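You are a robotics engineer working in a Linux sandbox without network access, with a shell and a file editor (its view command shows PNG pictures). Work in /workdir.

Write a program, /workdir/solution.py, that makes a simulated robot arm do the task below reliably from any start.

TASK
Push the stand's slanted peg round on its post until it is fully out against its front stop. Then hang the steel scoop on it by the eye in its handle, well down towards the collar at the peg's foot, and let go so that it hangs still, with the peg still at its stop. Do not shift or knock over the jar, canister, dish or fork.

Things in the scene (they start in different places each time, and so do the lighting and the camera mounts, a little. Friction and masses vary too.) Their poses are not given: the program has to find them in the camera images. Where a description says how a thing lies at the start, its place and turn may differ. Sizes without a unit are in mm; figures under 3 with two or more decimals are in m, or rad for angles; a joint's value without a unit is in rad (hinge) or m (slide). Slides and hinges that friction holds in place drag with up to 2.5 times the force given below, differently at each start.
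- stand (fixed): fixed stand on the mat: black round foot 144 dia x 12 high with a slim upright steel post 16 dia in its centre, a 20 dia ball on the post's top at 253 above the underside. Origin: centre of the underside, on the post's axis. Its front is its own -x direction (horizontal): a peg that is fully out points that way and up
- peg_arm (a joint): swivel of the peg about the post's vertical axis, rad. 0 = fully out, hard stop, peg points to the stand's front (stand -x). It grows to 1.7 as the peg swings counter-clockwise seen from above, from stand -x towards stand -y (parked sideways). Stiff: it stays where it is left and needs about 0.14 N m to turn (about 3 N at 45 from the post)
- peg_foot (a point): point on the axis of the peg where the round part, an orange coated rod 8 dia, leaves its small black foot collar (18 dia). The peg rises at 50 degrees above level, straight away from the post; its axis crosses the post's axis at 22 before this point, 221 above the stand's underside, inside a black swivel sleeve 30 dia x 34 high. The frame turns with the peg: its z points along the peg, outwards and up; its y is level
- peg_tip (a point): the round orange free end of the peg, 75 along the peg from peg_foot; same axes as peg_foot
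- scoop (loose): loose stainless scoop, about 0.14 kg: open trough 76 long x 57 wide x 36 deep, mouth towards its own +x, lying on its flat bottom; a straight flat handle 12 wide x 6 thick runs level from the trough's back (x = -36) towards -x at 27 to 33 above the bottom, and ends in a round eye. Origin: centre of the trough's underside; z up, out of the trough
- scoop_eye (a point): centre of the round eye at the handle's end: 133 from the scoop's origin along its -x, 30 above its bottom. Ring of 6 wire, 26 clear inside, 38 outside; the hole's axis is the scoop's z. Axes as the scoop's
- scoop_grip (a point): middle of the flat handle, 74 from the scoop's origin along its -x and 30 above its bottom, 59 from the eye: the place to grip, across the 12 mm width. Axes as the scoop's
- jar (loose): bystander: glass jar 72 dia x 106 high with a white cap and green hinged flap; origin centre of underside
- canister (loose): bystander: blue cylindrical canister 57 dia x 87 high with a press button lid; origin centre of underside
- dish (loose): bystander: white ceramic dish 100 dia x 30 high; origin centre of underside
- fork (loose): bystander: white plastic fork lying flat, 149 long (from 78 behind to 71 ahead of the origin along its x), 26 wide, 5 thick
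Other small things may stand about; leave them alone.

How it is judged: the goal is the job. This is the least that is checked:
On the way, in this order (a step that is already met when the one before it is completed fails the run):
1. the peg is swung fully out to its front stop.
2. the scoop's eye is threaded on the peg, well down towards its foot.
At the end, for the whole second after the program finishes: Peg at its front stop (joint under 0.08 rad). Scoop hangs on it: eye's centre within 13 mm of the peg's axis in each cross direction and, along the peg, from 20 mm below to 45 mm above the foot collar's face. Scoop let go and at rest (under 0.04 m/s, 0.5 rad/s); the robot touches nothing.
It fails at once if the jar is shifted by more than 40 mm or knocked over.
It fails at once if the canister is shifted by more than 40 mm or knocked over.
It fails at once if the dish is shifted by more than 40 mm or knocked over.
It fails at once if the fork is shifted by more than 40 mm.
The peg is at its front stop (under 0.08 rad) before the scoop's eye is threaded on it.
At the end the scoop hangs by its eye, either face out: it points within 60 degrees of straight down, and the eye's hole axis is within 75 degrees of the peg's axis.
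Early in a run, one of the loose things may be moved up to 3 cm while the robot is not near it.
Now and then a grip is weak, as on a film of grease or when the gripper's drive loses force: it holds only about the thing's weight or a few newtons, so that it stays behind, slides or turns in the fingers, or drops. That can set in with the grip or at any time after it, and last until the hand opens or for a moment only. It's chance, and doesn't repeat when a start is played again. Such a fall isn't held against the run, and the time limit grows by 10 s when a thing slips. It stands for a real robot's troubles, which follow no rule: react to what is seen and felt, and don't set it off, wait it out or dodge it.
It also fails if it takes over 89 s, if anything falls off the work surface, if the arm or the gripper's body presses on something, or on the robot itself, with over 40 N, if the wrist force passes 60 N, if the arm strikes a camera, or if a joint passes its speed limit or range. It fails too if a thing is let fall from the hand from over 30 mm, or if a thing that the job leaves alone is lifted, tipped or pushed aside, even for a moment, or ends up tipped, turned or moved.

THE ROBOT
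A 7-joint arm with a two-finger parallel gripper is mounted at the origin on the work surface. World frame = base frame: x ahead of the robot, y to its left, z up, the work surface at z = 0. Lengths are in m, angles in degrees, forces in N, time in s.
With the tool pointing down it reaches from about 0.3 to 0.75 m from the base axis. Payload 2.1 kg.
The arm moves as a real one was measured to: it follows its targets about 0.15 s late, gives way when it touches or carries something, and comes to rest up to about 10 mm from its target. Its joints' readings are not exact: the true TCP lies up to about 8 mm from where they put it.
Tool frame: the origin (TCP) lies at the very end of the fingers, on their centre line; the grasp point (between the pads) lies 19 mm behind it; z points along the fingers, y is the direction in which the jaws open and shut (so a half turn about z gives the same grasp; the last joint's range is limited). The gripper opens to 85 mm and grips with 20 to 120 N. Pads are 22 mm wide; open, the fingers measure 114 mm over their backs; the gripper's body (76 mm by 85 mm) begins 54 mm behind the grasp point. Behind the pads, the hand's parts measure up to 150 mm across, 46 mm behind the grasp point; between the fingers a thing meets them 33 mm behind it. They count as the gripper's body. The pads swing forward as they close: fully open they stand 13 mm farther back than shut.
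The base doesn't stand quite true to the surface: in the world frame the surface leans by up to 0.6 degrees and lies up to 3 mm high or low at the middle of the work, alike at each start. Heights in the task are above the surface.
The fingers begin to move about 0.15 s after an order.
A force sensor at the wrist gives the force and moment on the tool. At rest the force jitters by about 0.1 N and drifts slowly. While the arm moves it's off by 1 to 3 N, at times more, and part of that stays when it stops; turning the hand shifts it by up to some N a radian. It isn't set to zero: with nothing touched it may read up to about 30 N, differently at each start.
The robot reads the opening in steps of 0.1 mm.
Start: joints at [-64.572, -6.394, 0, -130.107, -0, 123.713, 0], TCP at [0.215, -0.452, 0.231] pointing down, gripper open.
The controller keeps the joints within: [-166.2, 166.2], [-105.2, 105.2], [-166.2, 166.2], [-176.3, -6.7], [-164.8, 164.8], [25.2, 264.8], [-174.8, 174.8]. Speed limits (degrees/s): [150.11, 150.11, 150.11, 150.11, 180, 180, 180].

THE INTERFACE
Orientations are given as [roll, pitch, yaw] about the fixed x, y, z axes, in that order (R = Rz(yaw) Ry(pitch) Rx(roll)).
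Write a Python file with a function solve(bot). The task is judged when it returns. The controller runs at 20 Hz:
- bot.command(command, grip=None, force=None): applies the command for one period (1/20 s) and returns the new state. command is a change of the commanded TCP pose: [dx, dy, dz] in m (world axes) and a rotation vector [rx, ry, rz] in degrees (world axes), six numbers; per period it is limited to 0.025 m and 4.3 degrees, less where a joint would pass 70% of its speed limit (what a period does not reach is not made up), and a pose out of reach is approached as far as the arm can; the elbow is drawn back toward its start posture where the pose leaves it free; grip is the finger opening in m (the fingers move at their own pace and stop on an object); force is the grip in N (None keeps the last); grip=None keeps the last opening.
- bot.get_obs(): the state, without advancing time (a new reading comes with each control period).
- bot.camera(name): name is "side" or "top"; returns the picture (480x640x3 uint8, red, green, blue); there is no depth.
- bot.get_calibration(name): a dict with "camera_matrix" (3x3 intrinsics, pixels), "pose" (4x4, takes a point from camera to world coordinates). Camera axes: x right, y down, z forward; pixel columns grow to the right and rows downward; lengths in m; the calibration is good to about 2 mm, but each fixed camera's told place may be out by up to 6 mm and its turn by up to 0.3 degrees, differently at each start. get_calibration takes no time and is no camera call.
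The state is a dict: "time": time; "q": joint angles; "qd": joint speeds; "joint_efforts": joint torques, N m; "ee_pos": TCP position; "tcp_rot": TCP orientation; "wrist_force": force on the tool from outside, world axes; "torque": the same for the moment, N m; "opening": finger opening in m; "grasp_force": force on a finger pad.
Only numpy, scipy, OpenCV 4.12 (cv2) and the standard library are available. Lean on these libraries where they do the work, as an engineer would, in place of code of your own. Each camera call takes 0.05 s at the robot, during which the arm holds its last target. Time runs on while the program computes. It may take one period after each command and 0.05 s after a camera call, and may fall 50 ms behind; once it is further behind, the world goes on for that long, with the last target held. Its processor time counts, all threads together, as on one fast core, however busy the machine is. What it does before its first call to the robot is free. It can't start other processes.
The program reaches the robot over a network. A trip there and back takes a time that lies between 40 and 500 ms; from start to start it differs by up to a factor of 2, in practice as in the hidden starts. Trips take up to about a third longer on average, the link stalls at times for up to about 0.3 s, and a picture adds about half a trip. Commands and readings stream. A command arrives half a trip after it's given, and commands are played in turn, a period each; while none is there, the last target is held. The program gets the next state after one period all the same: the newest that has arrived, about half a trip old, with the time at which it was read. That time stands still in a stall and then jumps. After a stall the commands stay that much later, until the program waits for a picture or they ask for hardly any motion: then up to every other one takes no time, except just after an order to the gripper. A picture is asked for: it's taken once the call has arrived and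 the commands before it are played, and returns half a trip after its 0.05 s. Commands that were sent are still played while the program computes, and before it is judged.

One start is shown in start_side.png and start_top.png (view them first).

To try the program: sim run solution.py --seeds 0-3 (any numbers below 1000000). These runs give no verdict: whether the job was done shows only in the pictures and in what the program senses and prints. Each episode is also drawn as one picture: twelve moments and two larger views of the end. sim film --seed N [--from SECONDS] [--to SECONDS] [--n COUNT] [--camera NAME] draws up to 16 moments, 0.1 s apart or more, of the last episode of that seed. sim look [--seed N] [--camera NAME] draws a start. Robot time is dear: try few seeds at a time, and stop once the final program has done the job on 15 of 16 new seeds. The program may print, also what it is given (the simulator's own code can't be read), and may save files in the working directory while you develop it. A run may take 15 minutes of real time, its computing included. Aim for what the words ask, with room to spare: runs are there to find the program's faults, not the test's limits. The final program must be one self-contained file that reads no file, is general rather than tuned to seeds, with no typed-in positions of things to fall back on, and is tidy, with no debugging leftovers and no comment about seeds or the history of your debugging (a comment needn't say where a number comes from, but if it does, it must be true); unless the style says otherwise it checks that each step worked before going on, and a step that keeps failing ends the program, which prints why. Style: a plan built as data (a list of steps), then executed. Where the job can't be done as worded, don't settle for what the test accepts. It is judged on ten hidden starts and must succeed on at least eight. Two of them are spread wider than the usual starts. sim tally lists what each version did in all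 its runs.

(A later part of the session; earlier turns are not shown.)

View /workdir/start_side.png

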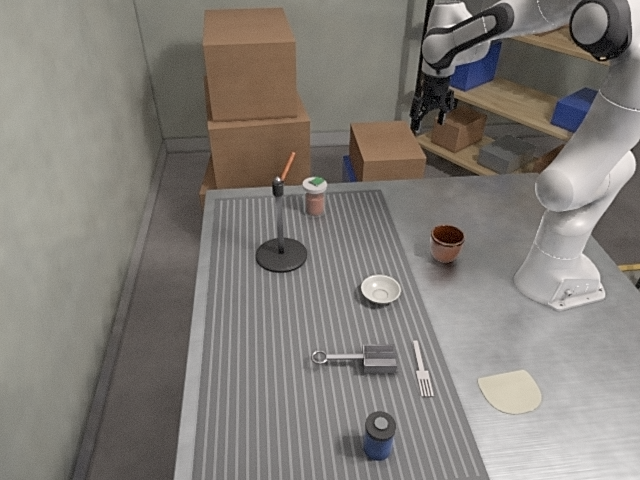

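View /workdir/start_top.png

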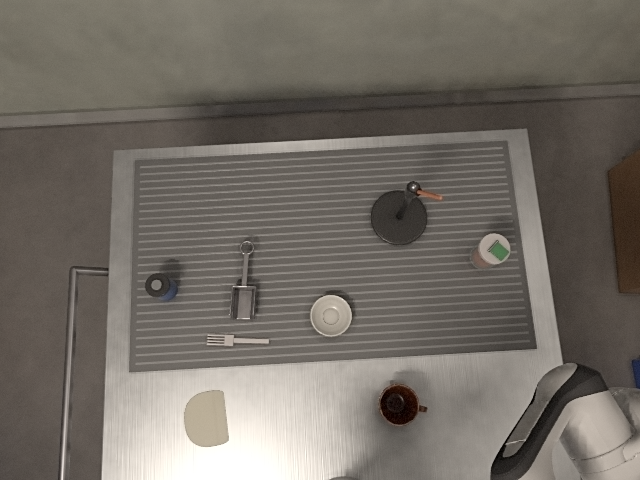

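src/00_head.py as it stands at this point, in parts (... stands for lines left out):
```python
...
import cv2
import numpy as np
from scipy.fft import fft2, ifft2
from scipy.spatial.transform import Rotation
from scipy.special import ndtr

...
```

View /workdir/pics/film_21_0.png

```bash
cd /workdir; python plot.py data/r_1799218930332.pkl 0 99 p.png;python plot.py data/r_1799218908807.pkl 0 99 p2.png
cat > show.py <<'E'
import sys
from t1 import *
def views(d,i,sh):
    V=[View(d['pics'][i+k][2],d['cal'][n],1) for k,n in enumerate(('top','side'))]
    for v,s in zip(V,sh): v.shift=s
    return V
if __name__=='__main__':
  rows=[]
  for fn in sys.argv[1:]:
    d=pickle.load(open(fn,'rb'));r=[[],[]];st=Stand(*d['st'])
    T=d['tracks'];T=T if len(T)<=6 else T[:3]+T[-3:]
    for t in T:
        f=Pose(*t['res'])
        for x,v in zip(r,views(d,t['pic'],t['shifts'])): x.append(crop(v,v.project(f.p+f.R[:,0]*.05),v.contour(SCOOP,f.p[None],f.R[None])[0][0][::2],40,3))
    for x in r:
        while len(x)<6: x.append(np.zeros((243,243,3),'u1'))
    for i in(-4,-2):
        for x,v in zip(r,views(d,len(d['pics'])+i,d['shifts'])): x.append(cv2.resize(crop(v,v.project(st.base+.19*UP),np.zeros((0,2)),55,3),(243,243)))
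    rows+=[np.hstack(x) for x in r]
  cv2.imwrite('m.png',np.vstack(rows)[:,:,::-1])
E
python show.py data/r_1799218930332.pkl data/r_1799218908807.pkl data/r_1799218913228.pkl
```

View /workdir/m.png

View /workdir/p.png

View /workdir/p2.png

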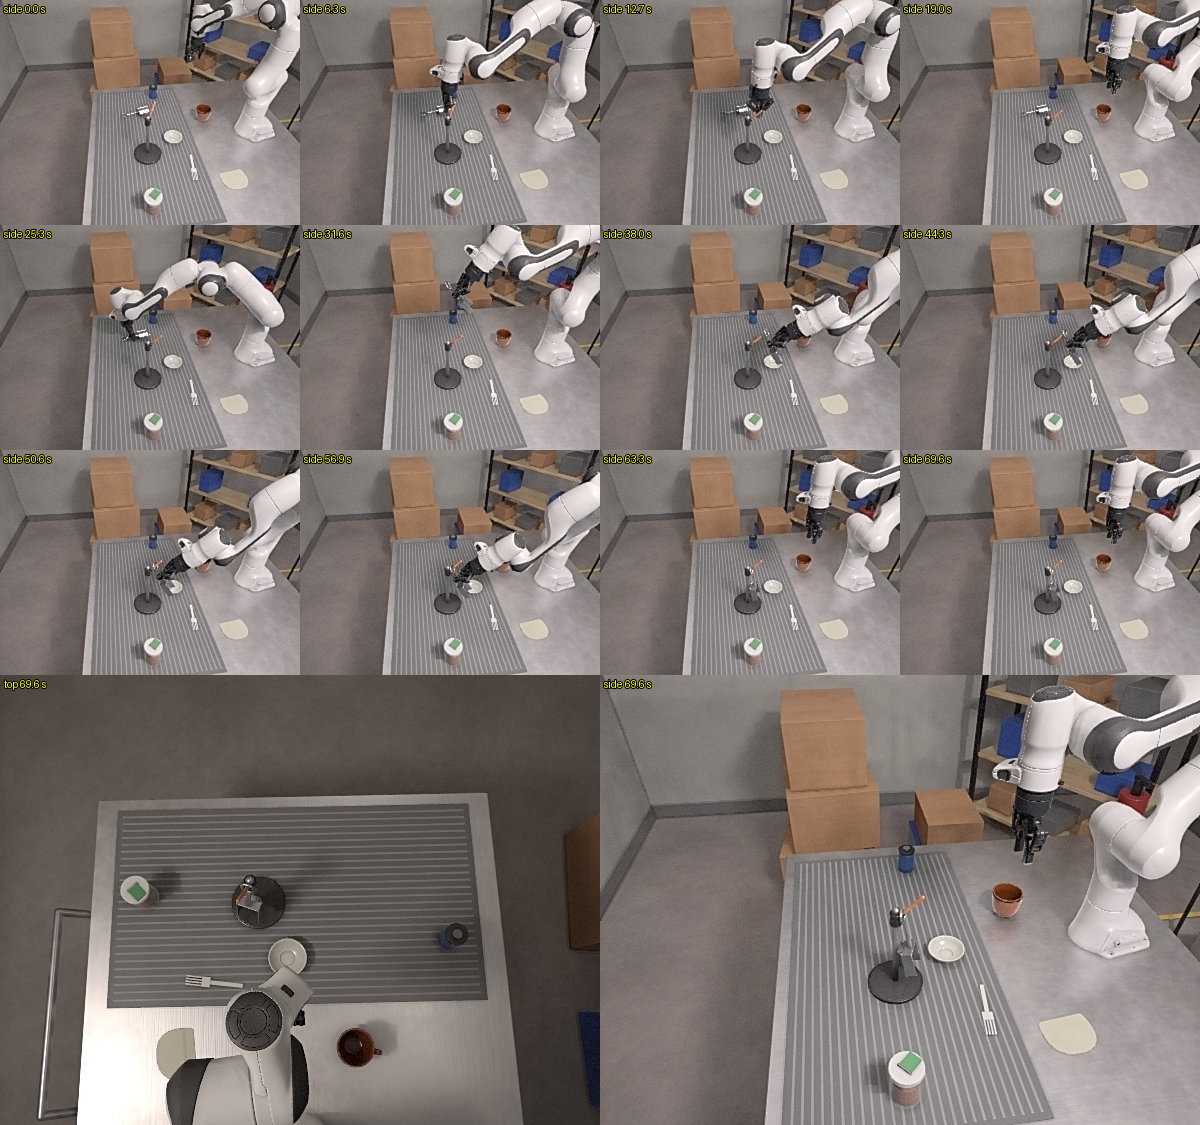

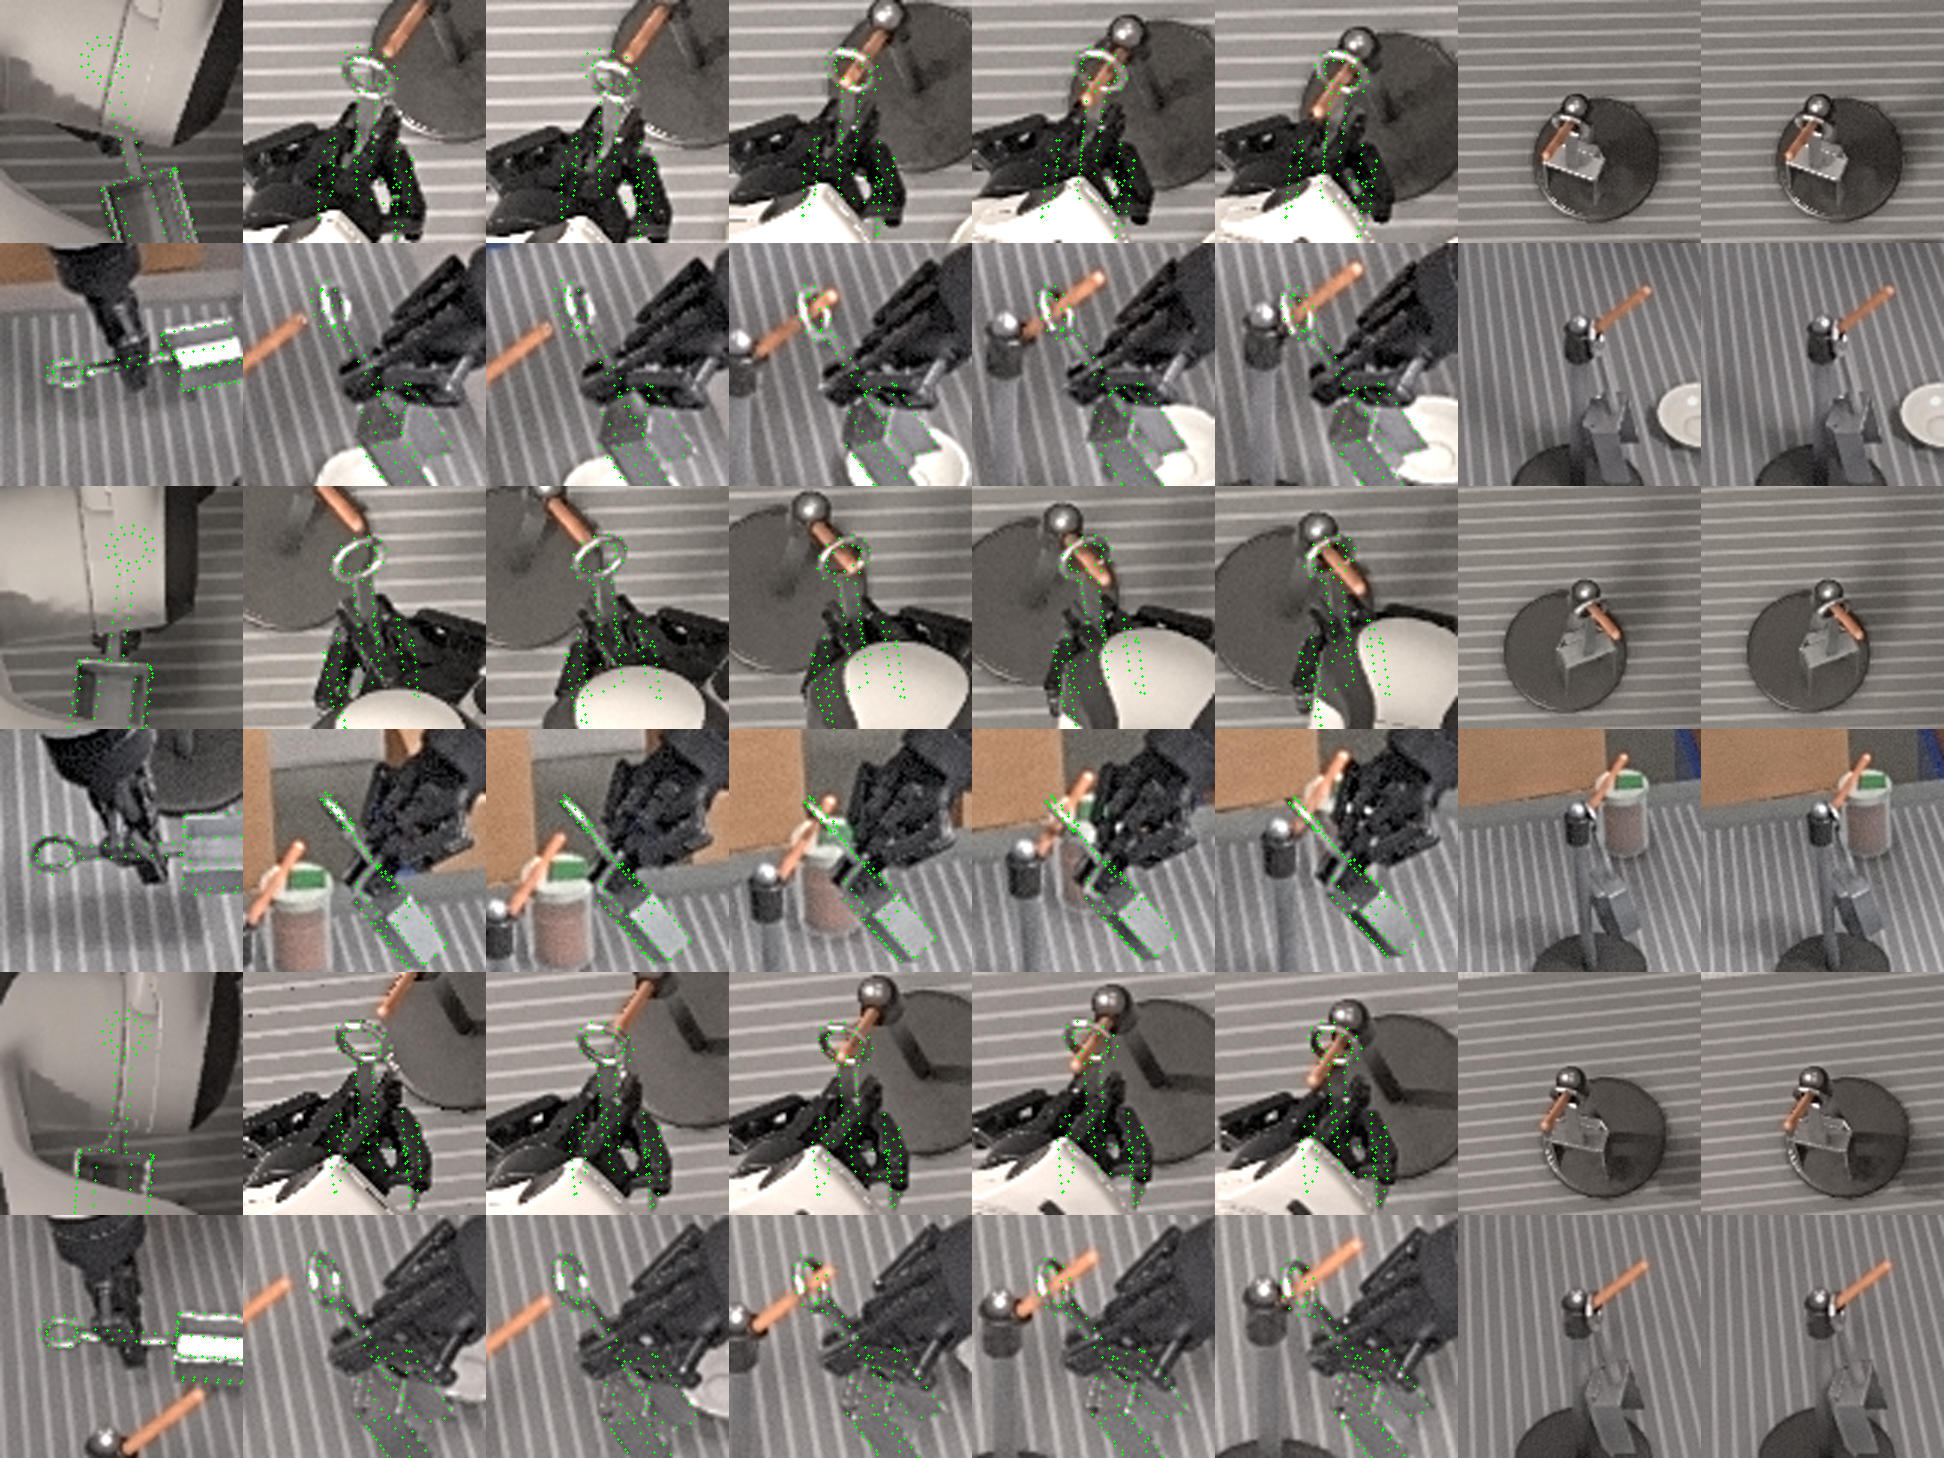

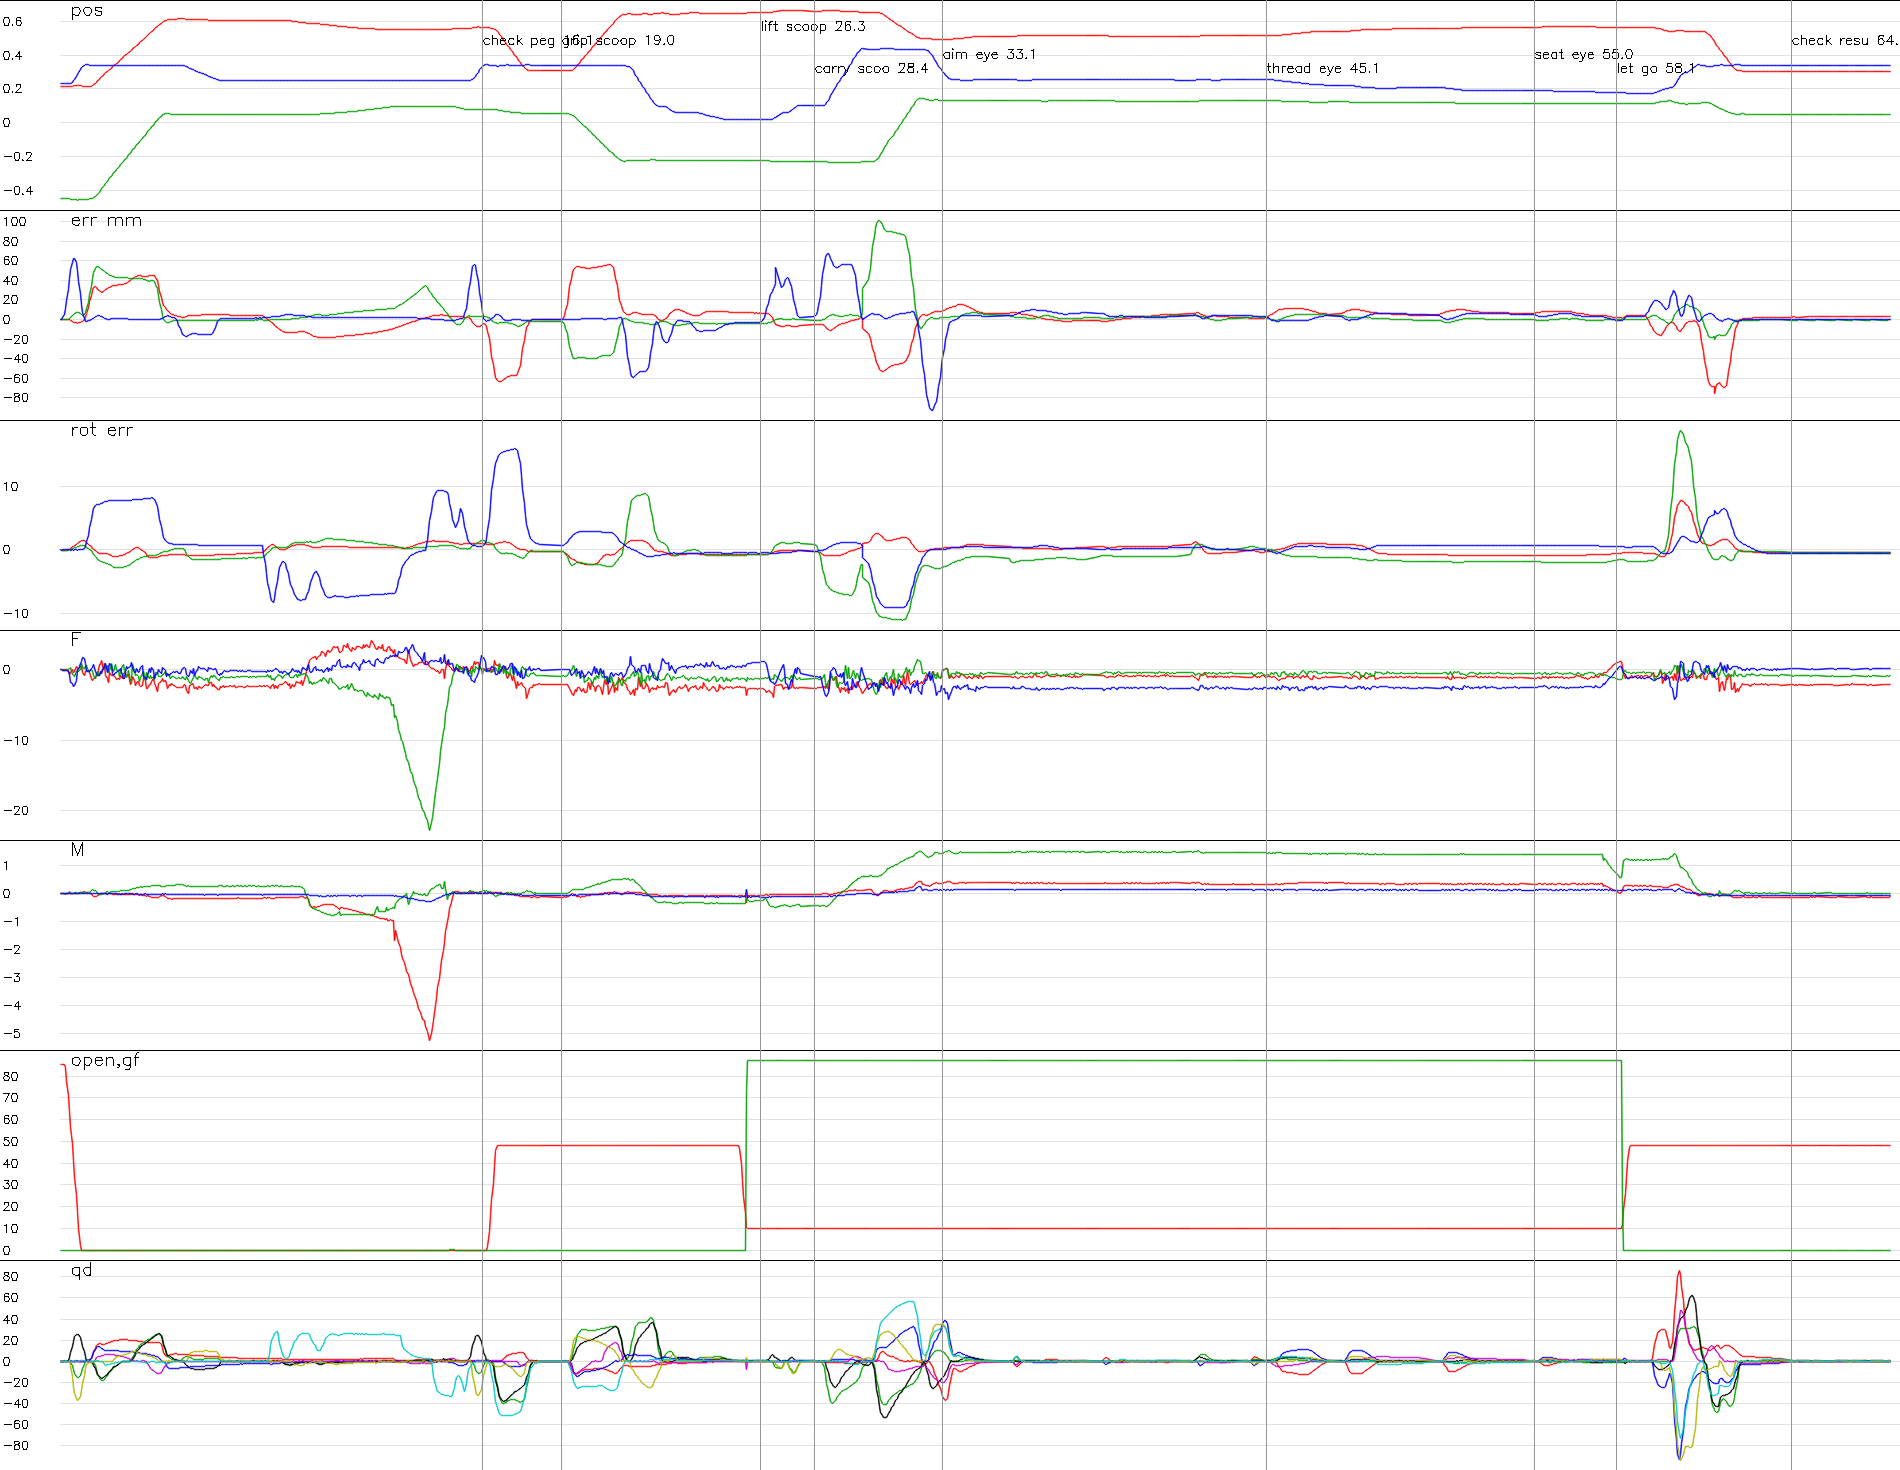

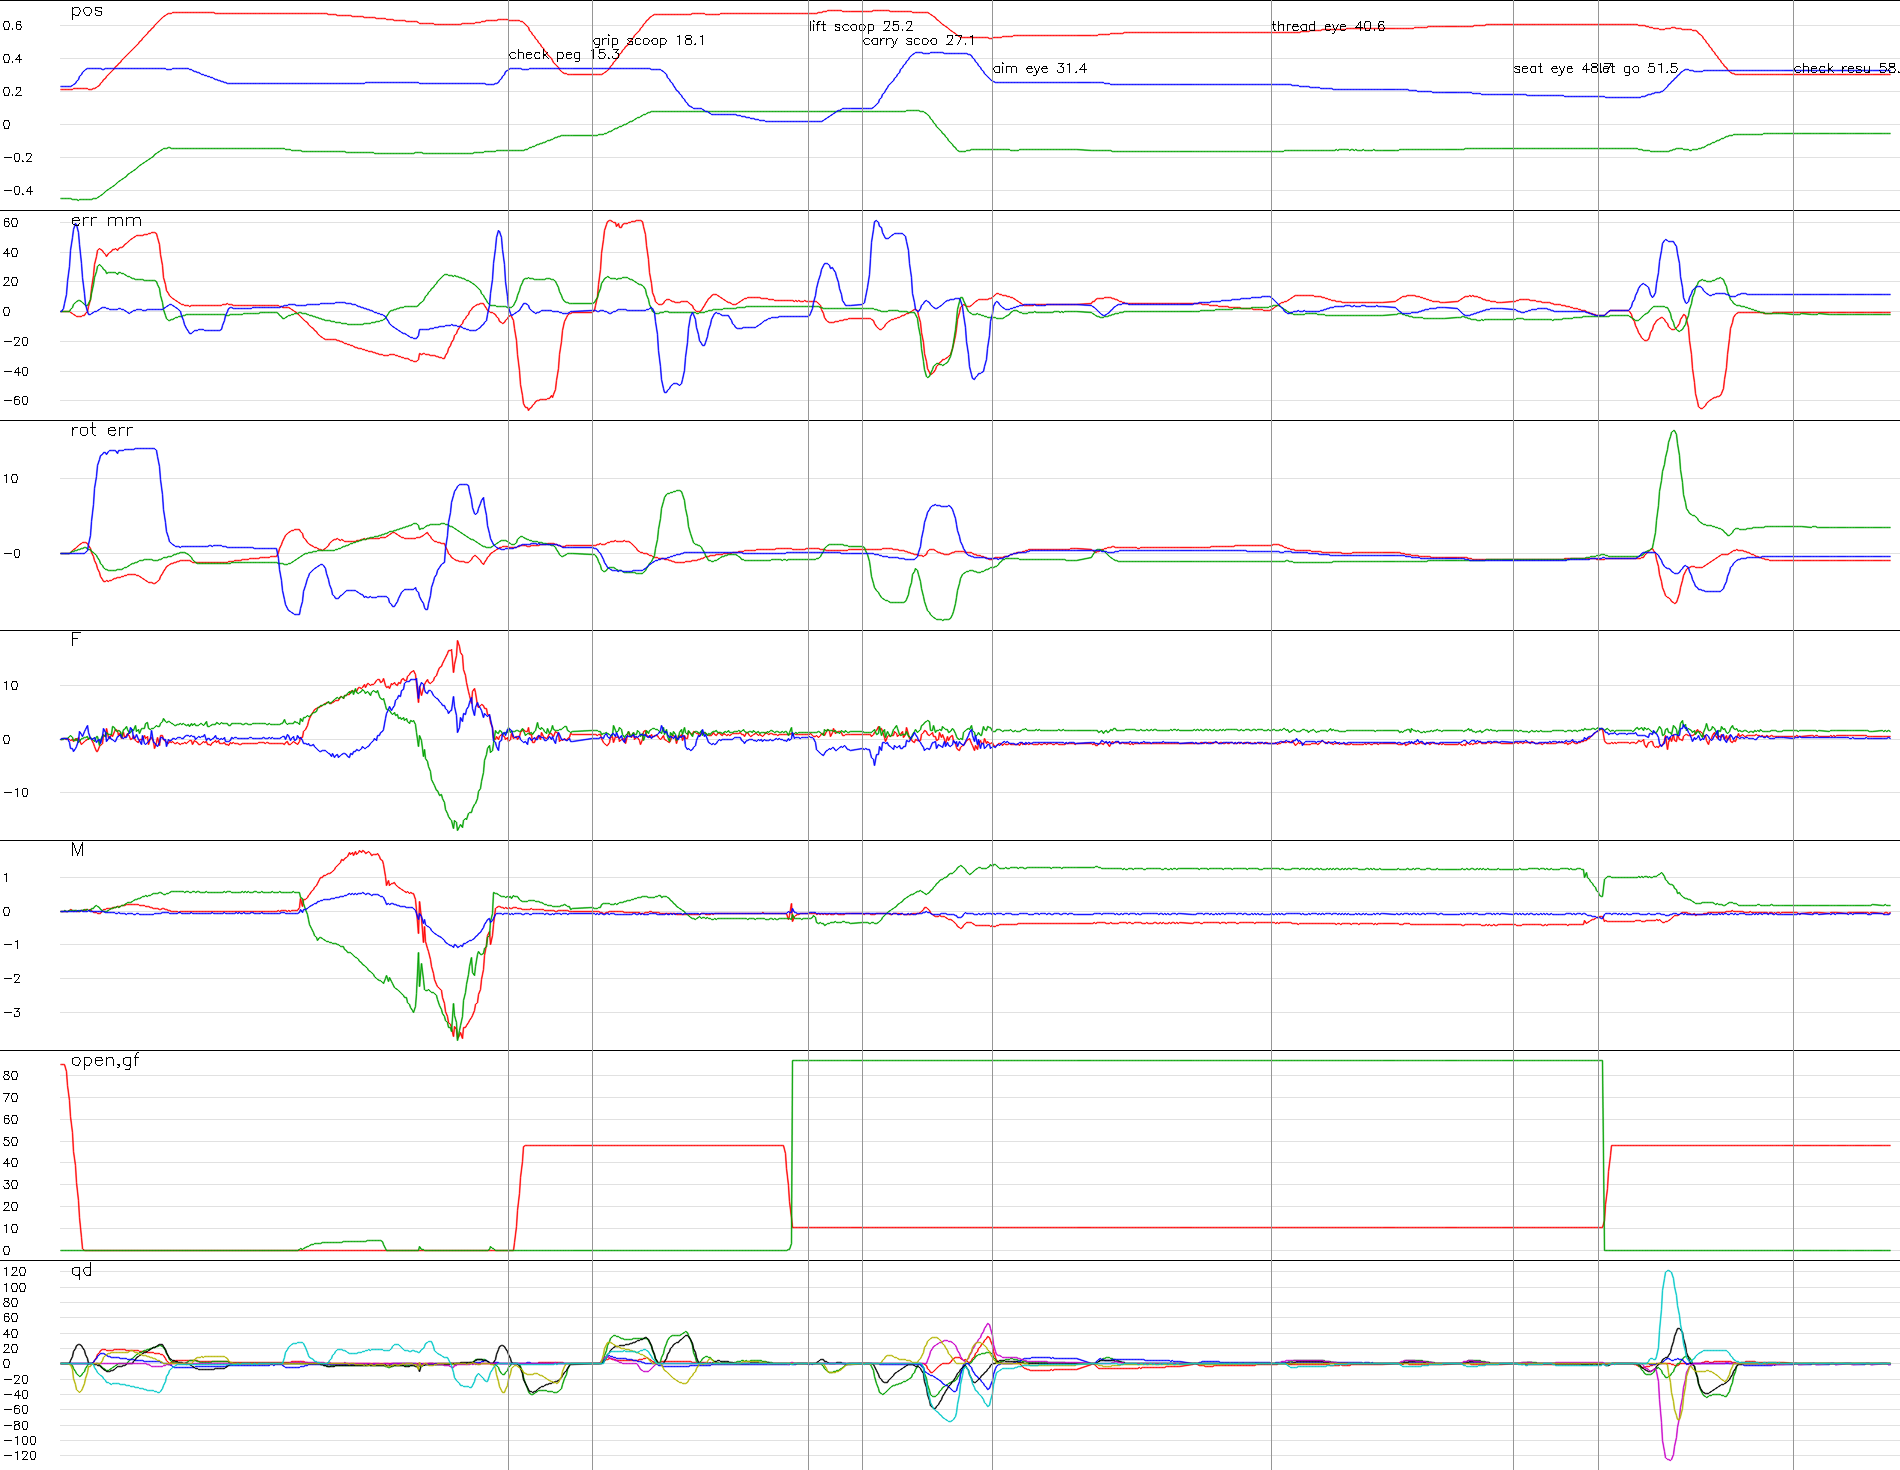

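```bash
cd /workdir; python - <<'E'
s=open('src/20_arm.py').read()
a=s.index('    def rest')
s=s[:a]+'''    def rest(self):
        """Wait until the arm has caught up with its target and the tool stands still."""
        places = deque(maxlen=4)
        for count in range(30):
            self.send(self.target)
            places.append(self.pose.p)
            if count >= 5 and np.linalg.norm(places[-1] - places[0]) < 0.0006:
                break

    def point(self, local):
        """Where a point fixed to the tool is, by the joints' readings."""
        pose = self.pose
        return pose.p + pose.R @ local

    def touch(self, limit):
        """A test for a motion's `until`: has the wrist force changed by more than `limit` from now?"""
        before = self.force
        return lambda: np.linalg.norm(self.force - before) > limit

    def move(self, *goals, speed=0.3, turn_rate=rad(60), until=never):
        """Go through poses in straight lines with rounded corners; returns True if cut short."""
        steps = []
        for start, goal in zip((self.target, *goals), goals):
            change = np.append(goal.p - start.p, turn_between(start.R, goal.R))
            count = int(max(np.linalg.norm(change[:3]) / speed, np.linalg.norm(change[3:]) / turn_rate) / PERIOD) + 1
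            steps += [change / count] * count
        ramp = np.hanning(10 if speed > 0.1 else 5)[1:-1, None]
        for step in convolve(steps, ramp / ramp.sum(), method="direct"):
            self.send(self.target.turned(step[3:], self.target.p).shifted(step[:3]))
            if until():
                return True
        return False

    def steer(self, velocity, point, R, turn_rate):
        """One period of moving a point of the tool, and of turning about it towards `R`."""
        turn = limited(turn_between(self.target.R, R), turn_rate * PERIOD)
        self.send(self.target.turned(turn, self.target.p + self.target.R @ point).shifted(velocity * PERIOD))

    def settle(self, goal, point=ORIGIN, tolerance=0.002, until=never):
        """Bring a point of the tool to `goal.p` by feedback, which takes up the arm's friction."""
        arrived = 0
        for _ in range(round(4 / PERIOD)):
            error = goal.p - self.point(point)
            there = np.linalg.norm(error) < tolerance and np.linalg.norm(turn_between(self.target.R, goal.R)) < 0.001
            arrived = arrived + 1 if there else 0
            if arrived == 3 or until():
                break
            self.steer(limited(FEEDBACK_GAIN * error, 0.05), point, goal.R, rad(15))

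    def glide(self, goal, direction, speed, point=ORIGIN, until=never):
        """Run a point of the tool along a line up to `goal.p`; returns True if cut short."""
        duration = max((goal.p - self.point(point)) @ direction / speed, PERIOD)
        turn_rate = min(np.linalg.norm(turn_between(self.target.R, goal.R)) / duration, rad(15))
        for _ in range(round((duration + 2) / PERIOD)):
            error = goal.p - self.point(point)
            ahead = error @ direction
            if ahead < speed * LAG:
                break
            self.steer(speed * direction + FEEDBACK_GAIN * (error - ahead * direction), point, goal.R, turn_rate)
            if until():
                return True
        return False
'''
s=s.replace("SERVO_GAIN = 1.7                # 1/s, low enough for the lag of the arm and the network\nSERVO_TURN_RATE = rad(8)\n","LAG = 0.22                      # from a command to the reading that shows it\nFEEDBACK_GAIN = 2.0             # 1/s, low enough for that lag\n")
s=s.replace("class Arm:","def never():\n    return False\n\n\nclass Arm:")
open('src/20_arm.py','w').write(s)
s=open('src/00_head.py').read().replace("from scipy.spatial","from scipy.signal import convolve\nfrom scipy.spatial");open('src/00_head.py','w').write(s)
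s=open('src/30_plan.py').read()
s=s.replace("(PEG_FOOT + 0.034, 0.6), (PEG_FOOT + 0.015, 1.0)]","(PEG_FOOT + 0.033, 0.6), (PEG_FOOT + 0.008, 1.0)]").replace("nearly home","home")
open('src/30_plan.py','w').write(s)
E
cat > src/40_steps.py <<'E'


# ---------------------------------------------------------------- steps

OPEN, GRIP_FORCE, LIGHT_GRIP = 0.056, 90.0, 20.0
PUSH_RADIUS, PUSH_HEIGHT = 0.052, 0.268     # of the pushing pad's end, from the post's axis and the surface
PUSH_PAD = np.array([0, -OPEN / 2, 0])      # that end in the TCP's frame
STOP_FORCE = 17.0               # about twice the most that the swivel's friction can give
OFF_STOP = 0.04                 # the peg counts as moved off its stop beyond this
ON_PEG = 0.013                  # an eye seen this near the peg's axis is round it
SLIP_TURNS = rad(np.arange(-12, 61, 6))     # turns in the fingers that are looked for
SEEN = 0.2                      # summed match of both views above which the scoop counts as seen


class Job:
    """What is known about the scene, and the steps that act on it."""

    def __init__(self, bot):
        self.bot, self.arm = bot, Arm(bot)
        self.shifts = [np.zeros(2), np.zeros(2)]    # per camera, lays the stand on its picture
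        self.backgrounds = None     # the views of the scene with the arm out of the way
        self.stand = None
        self.felt_stop = None       # azimuth of the pushing pad when the peg would go no further
        self.scoop = None           # its pose where it lies
        self.grasp = None           # the TCP in the scoop's frame when the fingers shut
        self.picked_at = None       # the TCP's pose then, for as long as they stay shut
        self.held = None            # the scoop in the TCP's frame, as last seen
        self.turn = 0.0             # how far it has turned in the fingers
        self.stations = None        # the eye's places along the peg, with the TCP's orientations

    # -- looking and feeling

    def look(self):
        return [View(self.bot.camera(name), self.bot.get_calibration(name), shift, slack)
                for name, shift, slack in zip(("top", "side"), self.shifts, (1.0, 5.0))]

    def edges(self, views):
        spheres = body_spheres(self.arm.q)
        return [Edges(view, background.grey, spheres) for view, background in zip(views, self.backgrounds)]

    def require_peg_at_stop(self, top, resume):
        azimuth, match = find_peg(top, self.stand.base)
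        if match > 0.7 and wrap(azimuth - self.stand.azimuth) > OFF_STOP:
            raise StepFailed("the peg has come off its stop", resume)

    def lost(self):
        return self.arm.state["opening"] < 0.003

    def require_held(self, resume=None):
        if self.lost():
            raise StepFailed("the scoop has slipped out of the fingers", resume)

    def see_in_hand(self, views):
        """Update the scoop's pose in the hand; returns how far its eye has moved and it has turned."""
        tcp = self.arm.pose
        expected = tcp @ self.held
        scoop, turn, matches = track_scoop(self.edges(views), expected, expected.p + expected.R @ GRIP_PLACE,
                                           SLIP_TURNS - self.turn * (abs(self.turn) > rad(6)), 0.018)
        if sum(matches) < SEEN:
            raise StepFailed("the scoop is not to be seen in the hand")
        self.held, self.turn = tcp.inverse() @ scoop, self.turn + turn
        return np.linalg.norm(scoop.p - expected.p), abs(turn)

    def eye_on_peg(self):
        """The eye's distance along the peg and from its axis."""
        return self.stand.peg_coordinates(self.arm.point(self.held.p))

    # -- moving about

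    def stand_back(self, far=False):
        """Take the empty hand out of the cameras' way."""
        arm = self.arm
        arm.grip(OPEN, GRIP_FORCE)
        if arm.target.R[2, 2] > -np.cos(rad(30)):       # righting a tilted hand spins the wrist
            arm.move(overhead(arm.target, CARRY_HEIGHT), turn_rate=rad(30))
        if far:
            route = [pointing_down(0.4 * heading(rad(-30)) + SAFE_HEIGHT * UP, 0.0), overhead(arm.home)]
        else:
            route = [pointing_down(0.31 * heading(azimuth_of(self.stand.base)) + SAFE_HEIGHT * UP, 0.0)]
        if arm.target.p[2] < SAFE_HEIGHT - 0.001:
            route.insert(0, overhead(arm.target, SAFE_HEIGHT + 0.02))
        arm.move(*route)
        arm.rest()
        if np.linalg.norm(arm.target.p - arm.pose.p) > 0.012:
            arm.target = arm.pose       # the controller has clipped some commands

    def slide_to(self, station):
        """Run the eye down the peg; returns True if it was stopped on the way."""
        touch = self.arm.touch(5.0)
        return self.arm.glide(station, -self.stand.axis, 0.025, self.held.p, lambda: touch() or self.lost())

    def plan_stations(self):
        grasp = self.grasp.turned([0, -self.turn, 0], GRIP_PLACE)
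        hang = plan_hang(self.stand, grasp, self.arm.q, self.arm.posture)
        if hang is None:
            raise StepFailed("the scoop can't be hung as it sits in the fingers")
        self.stations = [Pose(scoop.p, scoop.R @ grasp.R) for scoop in hang[1]]

    # -- steps with the peg

    def find_the_stand(self):
        self.stand = find_stand(self.look()[0])

    def push_peg(self):
        """Straddle the peg and sweep it clockwise with the face of one pad until it stops."""
        arm, base = self.arm, self.stand.base

        def on_arc(azimuth):
            return pointing_down(base + PUSH_RADIUS * heading(azimuth) + PUSH_HEIGHT * UP, azimuth + np.pi)

        def sweep(speed):
            """One period along the arc, with the pad kept on it and square to it."""
            pad = arm.point(pad_end)
            azimuth = azimuth_of(pad - base)
            velocity = speed * heading(azimuth + np.pi / 2) + 0.5 * FEEDBACK_GAIN * (on_arc(azimuth).p - pad)
            arm.steer(velocity, pad_end, on_arc(azimuth + LAG * speed / PUSH_RADIUS).R, rad(40))
            return azimuth

        pad_end = -PUSH_PAD
        start = self.stand.azimuth
        beside = on_arc(start).shifted(OPEN / 2 * heading(start + np.pi / 2)) @ Pose(-pad_end, np.eye(3))
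        arm.grip(OPEN, GRIP_FORCE)
        arm.move(overhead(arm.target), beside.at_height(SAFE_HEIGHT))
        arm.rest()
        if arm.glide(beside, -UP, 0.06, until=arm.touch(8.0)):
            raise StepFailed("the fingers met something on their way down round the peg")
        arm.rest()

        free = arm.force
        self.felt_stop = None
        for _ in range(round(10 / PERIOD)):
            azimuth = sweep(-0.03)
            if (arm.force - free) @ heading(azimuth + np.pi / 2) > STOP_FORCE:
                self.felt_stop = azimuth
                break
            if np.linalg.norm(arm.force - free) > 30 or wrap(start - azimuth) > PEG_TRAVEL + 0.4:
                break
        for _ in range(round(2 / PERIOD)):
            if wrap(sweep(0.05) - azimuth) > 0.1:
                break
        if self.felt_stop is None:
            raise StepFailed("the peg's stop was not felt")

    def find_the_peg(self):
        self.stand_back()
        self.backgrounds = self.look()
        self.stand.azimuth, match = find_peg(self.backgrounds[0], self.stand.base)
        if match < 0.6:
            raise StepFailed("the peg is not to be seen")

    def check_peg(self):
        """See that the peg stands where the pad was stopped, and fix it in both pictures."""
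        self.find_the_peg()
        if abs(wrap(self.felt_stop - self.stand.azimuth)) > rad(28):
            raise StepFailed("the peg is not where the pad was stopped")
        self.stand.azimuth, self.shifts, match = register(self.backgrounds, self.stand)
        if match < 0.45:
            raise StepFailed("the peg is not clearly seen by both cameras")
        for view, shift in zip(self.backgrounds, self.shifts):
            view.shift = shift

    # -- steps with the scoop

    def find_the_scoop(self):
        self.scoop = find_scoop(*self.backgrounds)
        self.grasp = plan_grasp(self.stand, self.scoop, self.arm.q, self.arm.posture)

    def grip_scoop(self):
        arm = self.arm
        goal = self.scoop @ self.grasp
        above = goal.at_height(max(goal.p[2], 0.015) + 0.04)
        arm.move(overhead(goal), goal.shifted(LIFT * UP), above.shifted(0.01 * UP))
        arm.rest()
        arm.settle(above, tolerance=0.004)
        # The handle of an overturned scoop lies so low that the fingertips feel for the surface.
        if arm.glide(goal, -UP, 0.04 if goal.p[2] > 0.008 else 0.025, until=arm.touch(6.0)):
            if arm.pose.p[2] > max(goal.p[2], 0.0) + 0.013:
                raise StepFailed("the fingers met something above the handle")
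            goal = arm.pose.shifted(0.004 * UP)
            arm.settle(goal)
            self.grasp = self.scoop.inverse() @ goal
        arm.grip(0.0, GRIP_FORCE)
        arm.wait(0.8)
        self.picked_at, self.held, self.turn = goal, self.grasp.inverse(), 0.0
        if not 0.003 < arm.state["opening"] < 0.016:
            raise StepFailed("the fingers did not shut on the handle")

    def lift_scoop(self):
        self.arm.move(self.arm.target.shifted(LIFT * UP), speed=0.15)
        self.arm.rest()
        self.require_held()
        self.see_in_hand(self.look())
        if abs(self.turn) > rad(12):
            raise StepFailed("the scoop has turned in the fingers")
        self.held, self.turn = self.grasp.inverse(), 0.0    # the eye is hidden here, so the fit is rough

    def short_of_tip(self):
        """The TCP's pose with the eye on the peg's axis, well clear of the tip."""
        return self.stations[0].shifted(0.015 * self.stand.axis) @ Pose(-self.held.p, np.eye(3))

    def carry_scoop(self):
        self.plan_stations()
        goal = self.short_of_tip()
        self.arm.move(overhead(self.arm.target, CARRY_HEIGHT), goal.at_height(CARRY_HEIGHT), goal,
                      speed=0.27, turn_rate=rad(45), until=self.lost)
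        self.require_held()

    def aim_eye(self):
        """Look and correct until two looks agree that the eye is on the peg's axis."""
        for count in range(4):
            self.arm.rest()
            self.require_held()
            views = self.look()
            self.require_peg_at_stop(views[0], None)
            moved, turned = self.see_in_hand(views)
            if turned > rad(5):
                self.plan_stations()
            elif count > 0 and moved < 0.004 and self.eye_on_peg()[1] < 0.0055:
                return
            self.arm.settle(self.stations[0], self.held.p, until=self.lost)
        raise StepFailed("the eye's place does not settle")

    def thread_eye(self):
        """Run the eye half way down, see that it is round the peg, and go on to the collar."""
        stopped = any(self.slide_to(station) for station in self.stations[1:3])
        self.arm.rest()
        self.require_held("let go")
        self.see_in_hand(self.look())
        along, off_axis = self.eye_on_peg()
        if stopped or off_axis > ON_PEG or along > PEG_TIP - 0.005:
            raise StepFailed("the eye did not go onto the peg")
        stopped = self.slide_to(self.stations[3])
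        self.arm.rest()
        self.require_held("let go")
        if stopped and self.eye_on_peg()[0] > PEG_FOOT + 0.025:
            raise StepFailed("the eye was stopped short of the collar")

    def seat_eye(self):
        """Lower the eye until it rests on the peg, so that it has nowhere to fall."""
        arm = self.arm
        scoop = arm.pose @ self.held
        down = scoop.R[:, 0]
        if not arm.glide(Pose(scoop.p + 0.022 * down, arm.target.R), down, 0.012, self.held.p, arm.touch(2.2)):
            arm.rest()
            self.require_held("let go")
            self.see_in_hand(self.look())       # in a weak grip the peg holds it back without being felt
            if self.eye_on_peg()[1] > ON_PEG:
                raise StepFailed("the eye did not come to rest on the peg")

    def let_go(self):
        arm = self.arm
        arm.grip(OPEN)
        arm.wait(0.8)
        self.picked_at = None
        arm.move(self.stations[0] @ Pose(-self.grasp.inverse().p, np.eye(3)), speed=0.08, turn_rate=rad(15))
        arm.rest()

    def check_result(self):
        """See the scoop hang near the collar and come to rest, with the peg at its stop."""
        face = 0.0 if self.grasp.R[2, 2] < 0 else np.pi
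        hanging = Pose(self.stand.on_peg(PEG_FOOT - 0.003) + 0.005 * heading(self.stand.azimuth),
                       rot("ZYX", self.stand.azimuth, rad(82), face))
        self.arm.wait(1.5)
        views = self.look()
        scoop, _, matches = track_scoop(self.edges(views), hanging, hanging.p, rad([-12, -6, 0, 6, 12]), 0.016)
        if sum(matches) < SEEN:
            raise StepFailed("the scoop is not to be seen hanging at the collar")
        still = 0
        for _ in range(16):
            self.arm.wait(0.15)
            before, views = views, self.look()
            still = still + 1 if scoop_motion(before, views, scoop) < STILL else 0
            if still == 3:
                break
        else:
            raise StepFailed("the scoop keeps swinging", "check result")
        self.require_peg_at_stop(views[0], "find peg again")

    # -- steps that recover from a failure

    def back_off(self):
        """Draw the eye back off the peg."""
        arm, touch = self.arm, self.arm.touch(15.0)
        for station in self.stations[-2::-1]:
            arm.glide(station, self.stand.axis, 0.035, self.held.p, lambda: touch() or self.lost())
            self.require_held("let go")
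            if touch():
                raise StepFailed("the eye is caught on the peg")

    def put_back(self):
        """Lay the scoop down where it was picked up, rolling it level on its lip if it has turned."""
        arm = self.arm
        if self.picked_at is not None and not self.lost():
            lip = Pose(np.array([TROUGH_LIP, 0, TROUGH_FLOOR]), np.eye(3))
            arc = [self.picked_at.shifted(self.scoop.R @ (lip.p - lip.turned([0, turn, 0], GRIP_PLACE).p))
                   for turn in np.linspace(self.turn, 0, 4)]
            route = [arc[0].at_height(max(arc[0].p[2] + 0.02, self.picked_at.p[2]))]
            if arm.target.p[2] > self.picked_at.p[2] + LIFT + 0.02:
                route = [arm.target.at_height(CARRY_HEIGHT), overhead(self.picked_at, CARRY_HEIGHT),
                         route[0].shifted(0.04 * UP), *route]
            if not arm.move(*route, speed=0.25, turn_rate=rad(40), until=self.lost):
                arm.rest()
                touch = arm.touch(20.0)
                arm.move(arc[0], speed=0.06, until=touch)
                arm.grip(0.0, LIGHT_GRIP)
                arm.move(*arc[1:], arc[-1].shifted(-0.003 * UP), speed=0.06, until=touch)
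                arm.rest()
        arm.grip(OPEN)
        arm.wait(0.5)
        self.picked_at = None

    def survey(self, far=False):
        self.stand_back(far)
        self.backgrounds = self.look()
        self.require_peg_at_stop(self.backgrounds[0], None)

    def survey_widely(self):
        self.survey(far=True)


# ---------------------------------------------------------------- plan

@dataclass
class Step:
    name: str
    action: object
    then: str | None        # where to go on when the step has worked
    otherwise: str          # and when it has failed
    tries: int = 3          # this many failures of the step end the program


PLAN = [
    Step("find stand", Job.find_the_stand, then="push peg", otherwise="find stand"),
    Step("push peg", Job.push_peg, then="check peg", otherwise="find peg"),
    Step("check peg", Job.check_peg, then="find scoop", otherwise="find peg"),
    Step("find scoop", Job.find_the_scoop, then="grip scoop", otherwise="survey widely"),
    Step("grip scoop", Job.grip_scoop, then="lift scoop", otherwise="put back", tries=4),
    Step("lift scoop", Job.lift_scoop, then="carry scoop", otherwise="put back", tries=4),
    Step("carry scoop", Job.carry_scoop, then="aim eye", otherwise="put back"),
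    Step("aim eye", Job.aim_eye, then="thread eye", otherwise="put back"),
    Step("thread eye", Job.thread_eye, then="seat eye", otherwise="back off"),
    Step("seat eye", Job.seat_eye, then="let go", otherwise="back off"),
    Step("let go", Job.let_go, then="check result", otherwise="let go"),
    Step("check result", Job.check_result, then=None, otherwise="survey"),
    # Reached only after a failure.
    Step("find peg", Job.find_the_peg, then="push peg", otherwise="find peg"),
    Step("back off", Job.back_off, then="aim eye", otherwise="let go"),
    Step("put back", Job.put_back, then="survey", otherwise="put back"),
    Step("survey", Job.survey, then="find scoop", otherwise="find peg"),
    Step("survey widely", Job.survey_widely, then="find scoop", otherwise="find peg"),
    Step("find peg again", Job.find_the_peg, then="push peg again", otherwise="find peg again"),
    Step("push peg again", Job.push_peg, then="check peg again", otherwise="find peg again"),
    Step("check peg again", Job.check_peg, then=None, otherwise="find peg again"),
]


def solve(bot):
    job, steps, failures = Job(bot), {step.name: step for step in PLAN}, Counter()
    name = PLAN[0].name
    while name is not None:
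        step = steps[name]
        try:
            step.action(job)
            name = step.then
        except StepFailed as failure:
            failures[step.name] += 1
            print(f"{job.arm.state['time']:.1f} s, {step.name}: {failure}")
            if failures[step.name] >= step.tries:
                print(f"Giving up: the step '{step.name}' keeps failing.")
                return
            name = failure.resume or step.otherwise
    print("Done: the scoop hangs on the peg, and the peg is at its stop.")
E
python - <<'E'
s=open('/workdir/src/10_vision.py').read()
s=s.replace("calibration, slack):","calibration, shift, slack):").replace("        self.shift = np.zeros(2)\n","        self.shift = shift      # pixels, corrects the calibration near the stand\n")
s+='''

def scoop_motion(before, after, scoop):
    """Pixels by which the scoop's trough has moved between two sets of views, at most."""
    moves = []
    for first, second in zip(before, after):
        corner = np.round(first.project(scoop.p + scoop.R @ [0.135, 0, -0.012])).astype(int) - 16
        patches = [cv2.GaussianBlur(view.grey, (0, 0), 1.2)[corner[1]:corner[1] + 33, corner[0]:corner[0] + 33]
                   for view in (first, second)]
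        slopes = np.column_stack([g.ravel() for g in np.gradient(sum(patches) / 2)] + [np.ones(patches[0].size)])
        flow = np.linalg.lstsq(slopes, (patches[1] - patches[0]).ravel())[0]
        moves.append(np.hypot(*flow[:2]))
    return max(moves)
'''
open('/workdir/src/10_vision.py','w').write(s)
s=open('/workdir/src/40_steps.py').read()
s=s.replace("SEEN = 0.2 ","STILL = 0.2                     # pixels of motion between two looks\nSEEN = 0.2 ")
# tool y of pointing_down(yaw) is heading(yaw - 90 deg): with yaw = azimuth + 180 deg it points counter-clockwise
s=s.replace("PUSH_PAD = np.array([0, -OPEN / 2, 0])      #","PUSH_PAD = np.array([0, OPEN / 2, 0])       #").replace("        pad_end = -PUSH_PAD\n","").replace("pad_end","PUSH_PAD")
open('/workdir/src/40_steps.py','w').write(s)
s=open('/workdir/src/dev.py').read()
s=s.replace("bg=BG.setdefault(id(j.backgrounds),j.backgrounds)","bg=[v.grey for v in j.backgrounds]").replace("bg=j.backgrounds,","").replace("BG={}","""_sm=scoop_motion
def scoop_motion(*a):
    r=_sm(*a); print('     motion %.2f'%r); return r""").replace("job.stations[0],job.stations[-1])]","job.stations[0]@job.held,job.stations[-1]@job.held)]")
open('/workdir/src/dev.py','w').write(s)
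s=open('/workdir/show.py').read().replace("d['cal'][n],1)","d['cal'][n],np.zeros(2),1)");open('/workdir/show.py','w').write(s)
E
sh build.sh; sim run dev.py --seeds 1,4,5,9 2>&1 || sim run dev.py --seeds 3-6
```

```text
seed 1: ran (46.24 s, 1.29 s of it while the program computed)
  peaks (forces smoothed over 0.04 s; joint_speed as a share of its limit): {'wrist_N': 25.36, 'joint_speed': 0.46}
  printed:
      0.0 find stand [ 0.638 -0.122] az 281.5 felt None sh [[0.0, 0.0], [0.0, 0.0]]
      13.9 check peg [ 0.638 -0.122] az 199.3 felt 220 sh [[0.2, -0.4], [-2.0, -3.6]]
      13.9 find scoop [0.74  0.069 0.03 ] [172.   0.   0.] lean 12
         track lift scoop d [ 0.9 -9.   0.6] turn -2.0 [0.09 0.37] peg [-194.1  165.5]
      26.4 carry scoop [[60.0, 0.0], [60.0, 0.0]] q [  22.  -21.  -43. -147.   53.  158.  -89.]
         track aim eye d [  4.1 -13.5   8.6] turn 0.0 [0.17 0.16] peg [138.3  21.8]
         track aim eye d [-3.7 -0.6  4.5] turn 1.5 [0.13 0.24] peg [124.7   3.1]
         track aim eye d [ 0.6  1.7 -0.9] turn 0.0 [0.13 0.26] peg [118.    0.6]
      31.8 aim eye 
         track thread eye d [-1.9 -1.8  1.6] turn 0.0 [0.12 0.2 ] peg [55.8  3.2]
      38.8 seat eye [25.5  6.2]
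         track check result d [ 6.9  0.2 -1.4] turn -5.0 [0.28 0.27] peg [16.5  8. ]
         motion 0.04
         motion 0.01
         motion 0.03
      44.5 check result 
    Done: the scoop hangs on the peg, and the peg is at its stop.
    /workdir/data/r_1799219196705.pkl
seed 4: ran (73.57 s, 1.23 s of it while the program computed)
  peaks (forces smoothed over 0.04 s; joint_speed as a share of its limit): {'wrist_N': 21.03, 'joint_speed': 0.38}
  printed:
      0.0 find stand [0.644 0.148] az 231.3 felt None sh [[0.0, 0.0], [0.0, 0.0]]
    13.6 s, push peg: the peg's stop was not felt
    26.6 s, push peg: the peg's stop was not felt
      39.1 check peg [0.644 0.148] az 163.0 felt 157 sh [[0.4, -1.6], [-3.8, -0.4]]
      39.1 find scoop [ 0.674 -0.1    0.03 ] [168.   0.   0.] lean 12
         track lift scoop d [ 0.5  2.7 -2.5] turn 0.0 [0.06 0.45] peg [-157.2  229.3]
      51.6 carry scoop [[60.0, 0.0], [60.0, 0.0]] q [ -19.  -18.   43. -144.  -55.  157.   89.]
         track aim eye d [ 3.7  3.8 12.9] turn 0.0 [0.14 0.2 ] peg [143.3  13.1]
         track aim eye d [-2.4 -0.2  2.8] turn 1.0 [0.12 0.22] peg [122.4   2.4]
      57.1 aim eye 
         track thread eye d [ 2.  -0.4 -0.5] turn -1.5 [0.13 0.24] peg [52.8  2.6]
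      64.9 seat eye [24.2  8.7]
         track check result d [ 4.9 -3.3 -1.2] turn -6.0 [0.28 0.28] peg [18.   7.4]
         motion 0.11
         motion 0.20
         motion 0.11
         motion 0.15
         motion 0.17
      71.9 check result 
    Done: the scoop hangs on the peg, and the peg is at its stop.
    /workdir/data/r_1799219242471.pkl
seed 5: ran (80.05 s, 1.69 s of it while the program computed)
  peaks (forces smoothed over 0.04 s; joint_speed as a share of its limit): {'wrist_N': 23.45, 'joint_speed': 0.36}
  printed:
      0.0 find stand [ 0.634 -0.206] az 245.8 felt None sh [[0.0, 0.0], [0.0, 0.0]]
    12.6 s, push peg: the peg's stop was not felt
      24.1 check peg [ 0.634 -0.206] az 171.5 felt 176 sh [[-0.1, -0.5], [-1.1, -1.1]]
      24.1 find scoop [0.668 0.039 0.03 ] [142.   0.   0.] lean 12
         track lift scoop d [-1.2  2.3  1. ] turn -0.5 [0.01 0.18] peg [-88.  254.7]
    32.6 s, lift scoop: the scoop is not to be seen in the hand
      39.8 find scoop [0.661 0.035 0.03 ] [142.   0.   0.] lean 12
         track lift scoop d [0.1 1.4 4. ] turn 0.0 [0.   0.16] peg [-81.5 252. ]
    48.0 s, lift scoop: the scoop is not to be seen in the hand
      54.8 find scoop [0.653 0.032 0.03 ] [143.   0.   0.] lean 12
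         track lift scoop d [0.1 1.4 4. ] turn 0.0 [0.   0.18] peg [-76.9 249.5]
    63.3 s, lift scoop: the scoop is not to be seen in the hand
      70.2 find scoop [0.646 0.028 0.03 ] [144.   0.   0.] lean 12
         track lift scoop d [-0.7  0.1  2. ] turn -1.5 [0.01 0.17] peg [-75.2 246.9]
    78.3 s, lift scoop: the scoop is not to be seen in the hand
    Giving up: the step 'lift scoop' keeps failing.
    /workdir/data/r_1799219259097.pkl
seed 9: ran (46.71 s, 1.31 s of it while the program computed)
  peaks (forces smoothed over 0.04 s; joint_speed as a share of its limit): {'wrist_N': 24.43, 'joint_speed': 0.41}
  printed:
      0.0 find stand [ 0.514 -0.022] az 272.0 felt None sh [[0.0, 0.0], [0.0, 0.0]]
      13.4 check peg [ 0.514 -0.022] az 191.2 felt 197 sh [[-0.4, 0.2], [1.9, 1.1]]
      13.4 find scoop [0.722 0.237 0.03 ] [-153.    0.    0.] lean 12
         track lift scoop d [ 5.4 -0.5 -2.4] turn 0.5 [0.18 0.31] peg [-252.9  250.1]
      26.4 carry scoop [[50.0, -12.0], [60.0, -12.0]] q [   4.  -52.  -25. -170.   13.  146.  -43.]
         track aim eye d [14.1  1.1  0.3] turn 0.5 [0.15 0.2 ] peg [128.5  22.7]
         track aim eye d [-0.2 -1.8 -0.7] turn -0.5 [0.17 0.21] peg [115.9   5.9]
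         track aim eye d [0.6 1.7 1. ] turn 0.5 [0.2  0.21] peg [118.3   1.6]
      32.3 aim eye 
         track thread eye d [-0.3  0.4  3.2] turn 0.5 [0.14 0.22] peg [55.7  1.4]
      39.3 seat eye [28.   6.6]
         track check result d [ 5.7  0.3 -2.3] turn -5.5 [0.29 0.26] peg [16.7  6.6]
         motion 0.03
         motion 0.02
         motion 0.02
      45.0 check result 
    Done: the scoop hangs on the peg, and the peg is at its stop.
    /workdir/data/r_1799219200801.pkl
seed 1 drawn, picture: /workdir/pics/film_25_1.png
seed 4 drawn, picture: /workdir/pics/film_25_4.png
seed 5 drawn, picture: /workdir/pics/film_25_5.png
seed 9 drawn, picture: /workdir/pics/film_25_9.png
4 run
```

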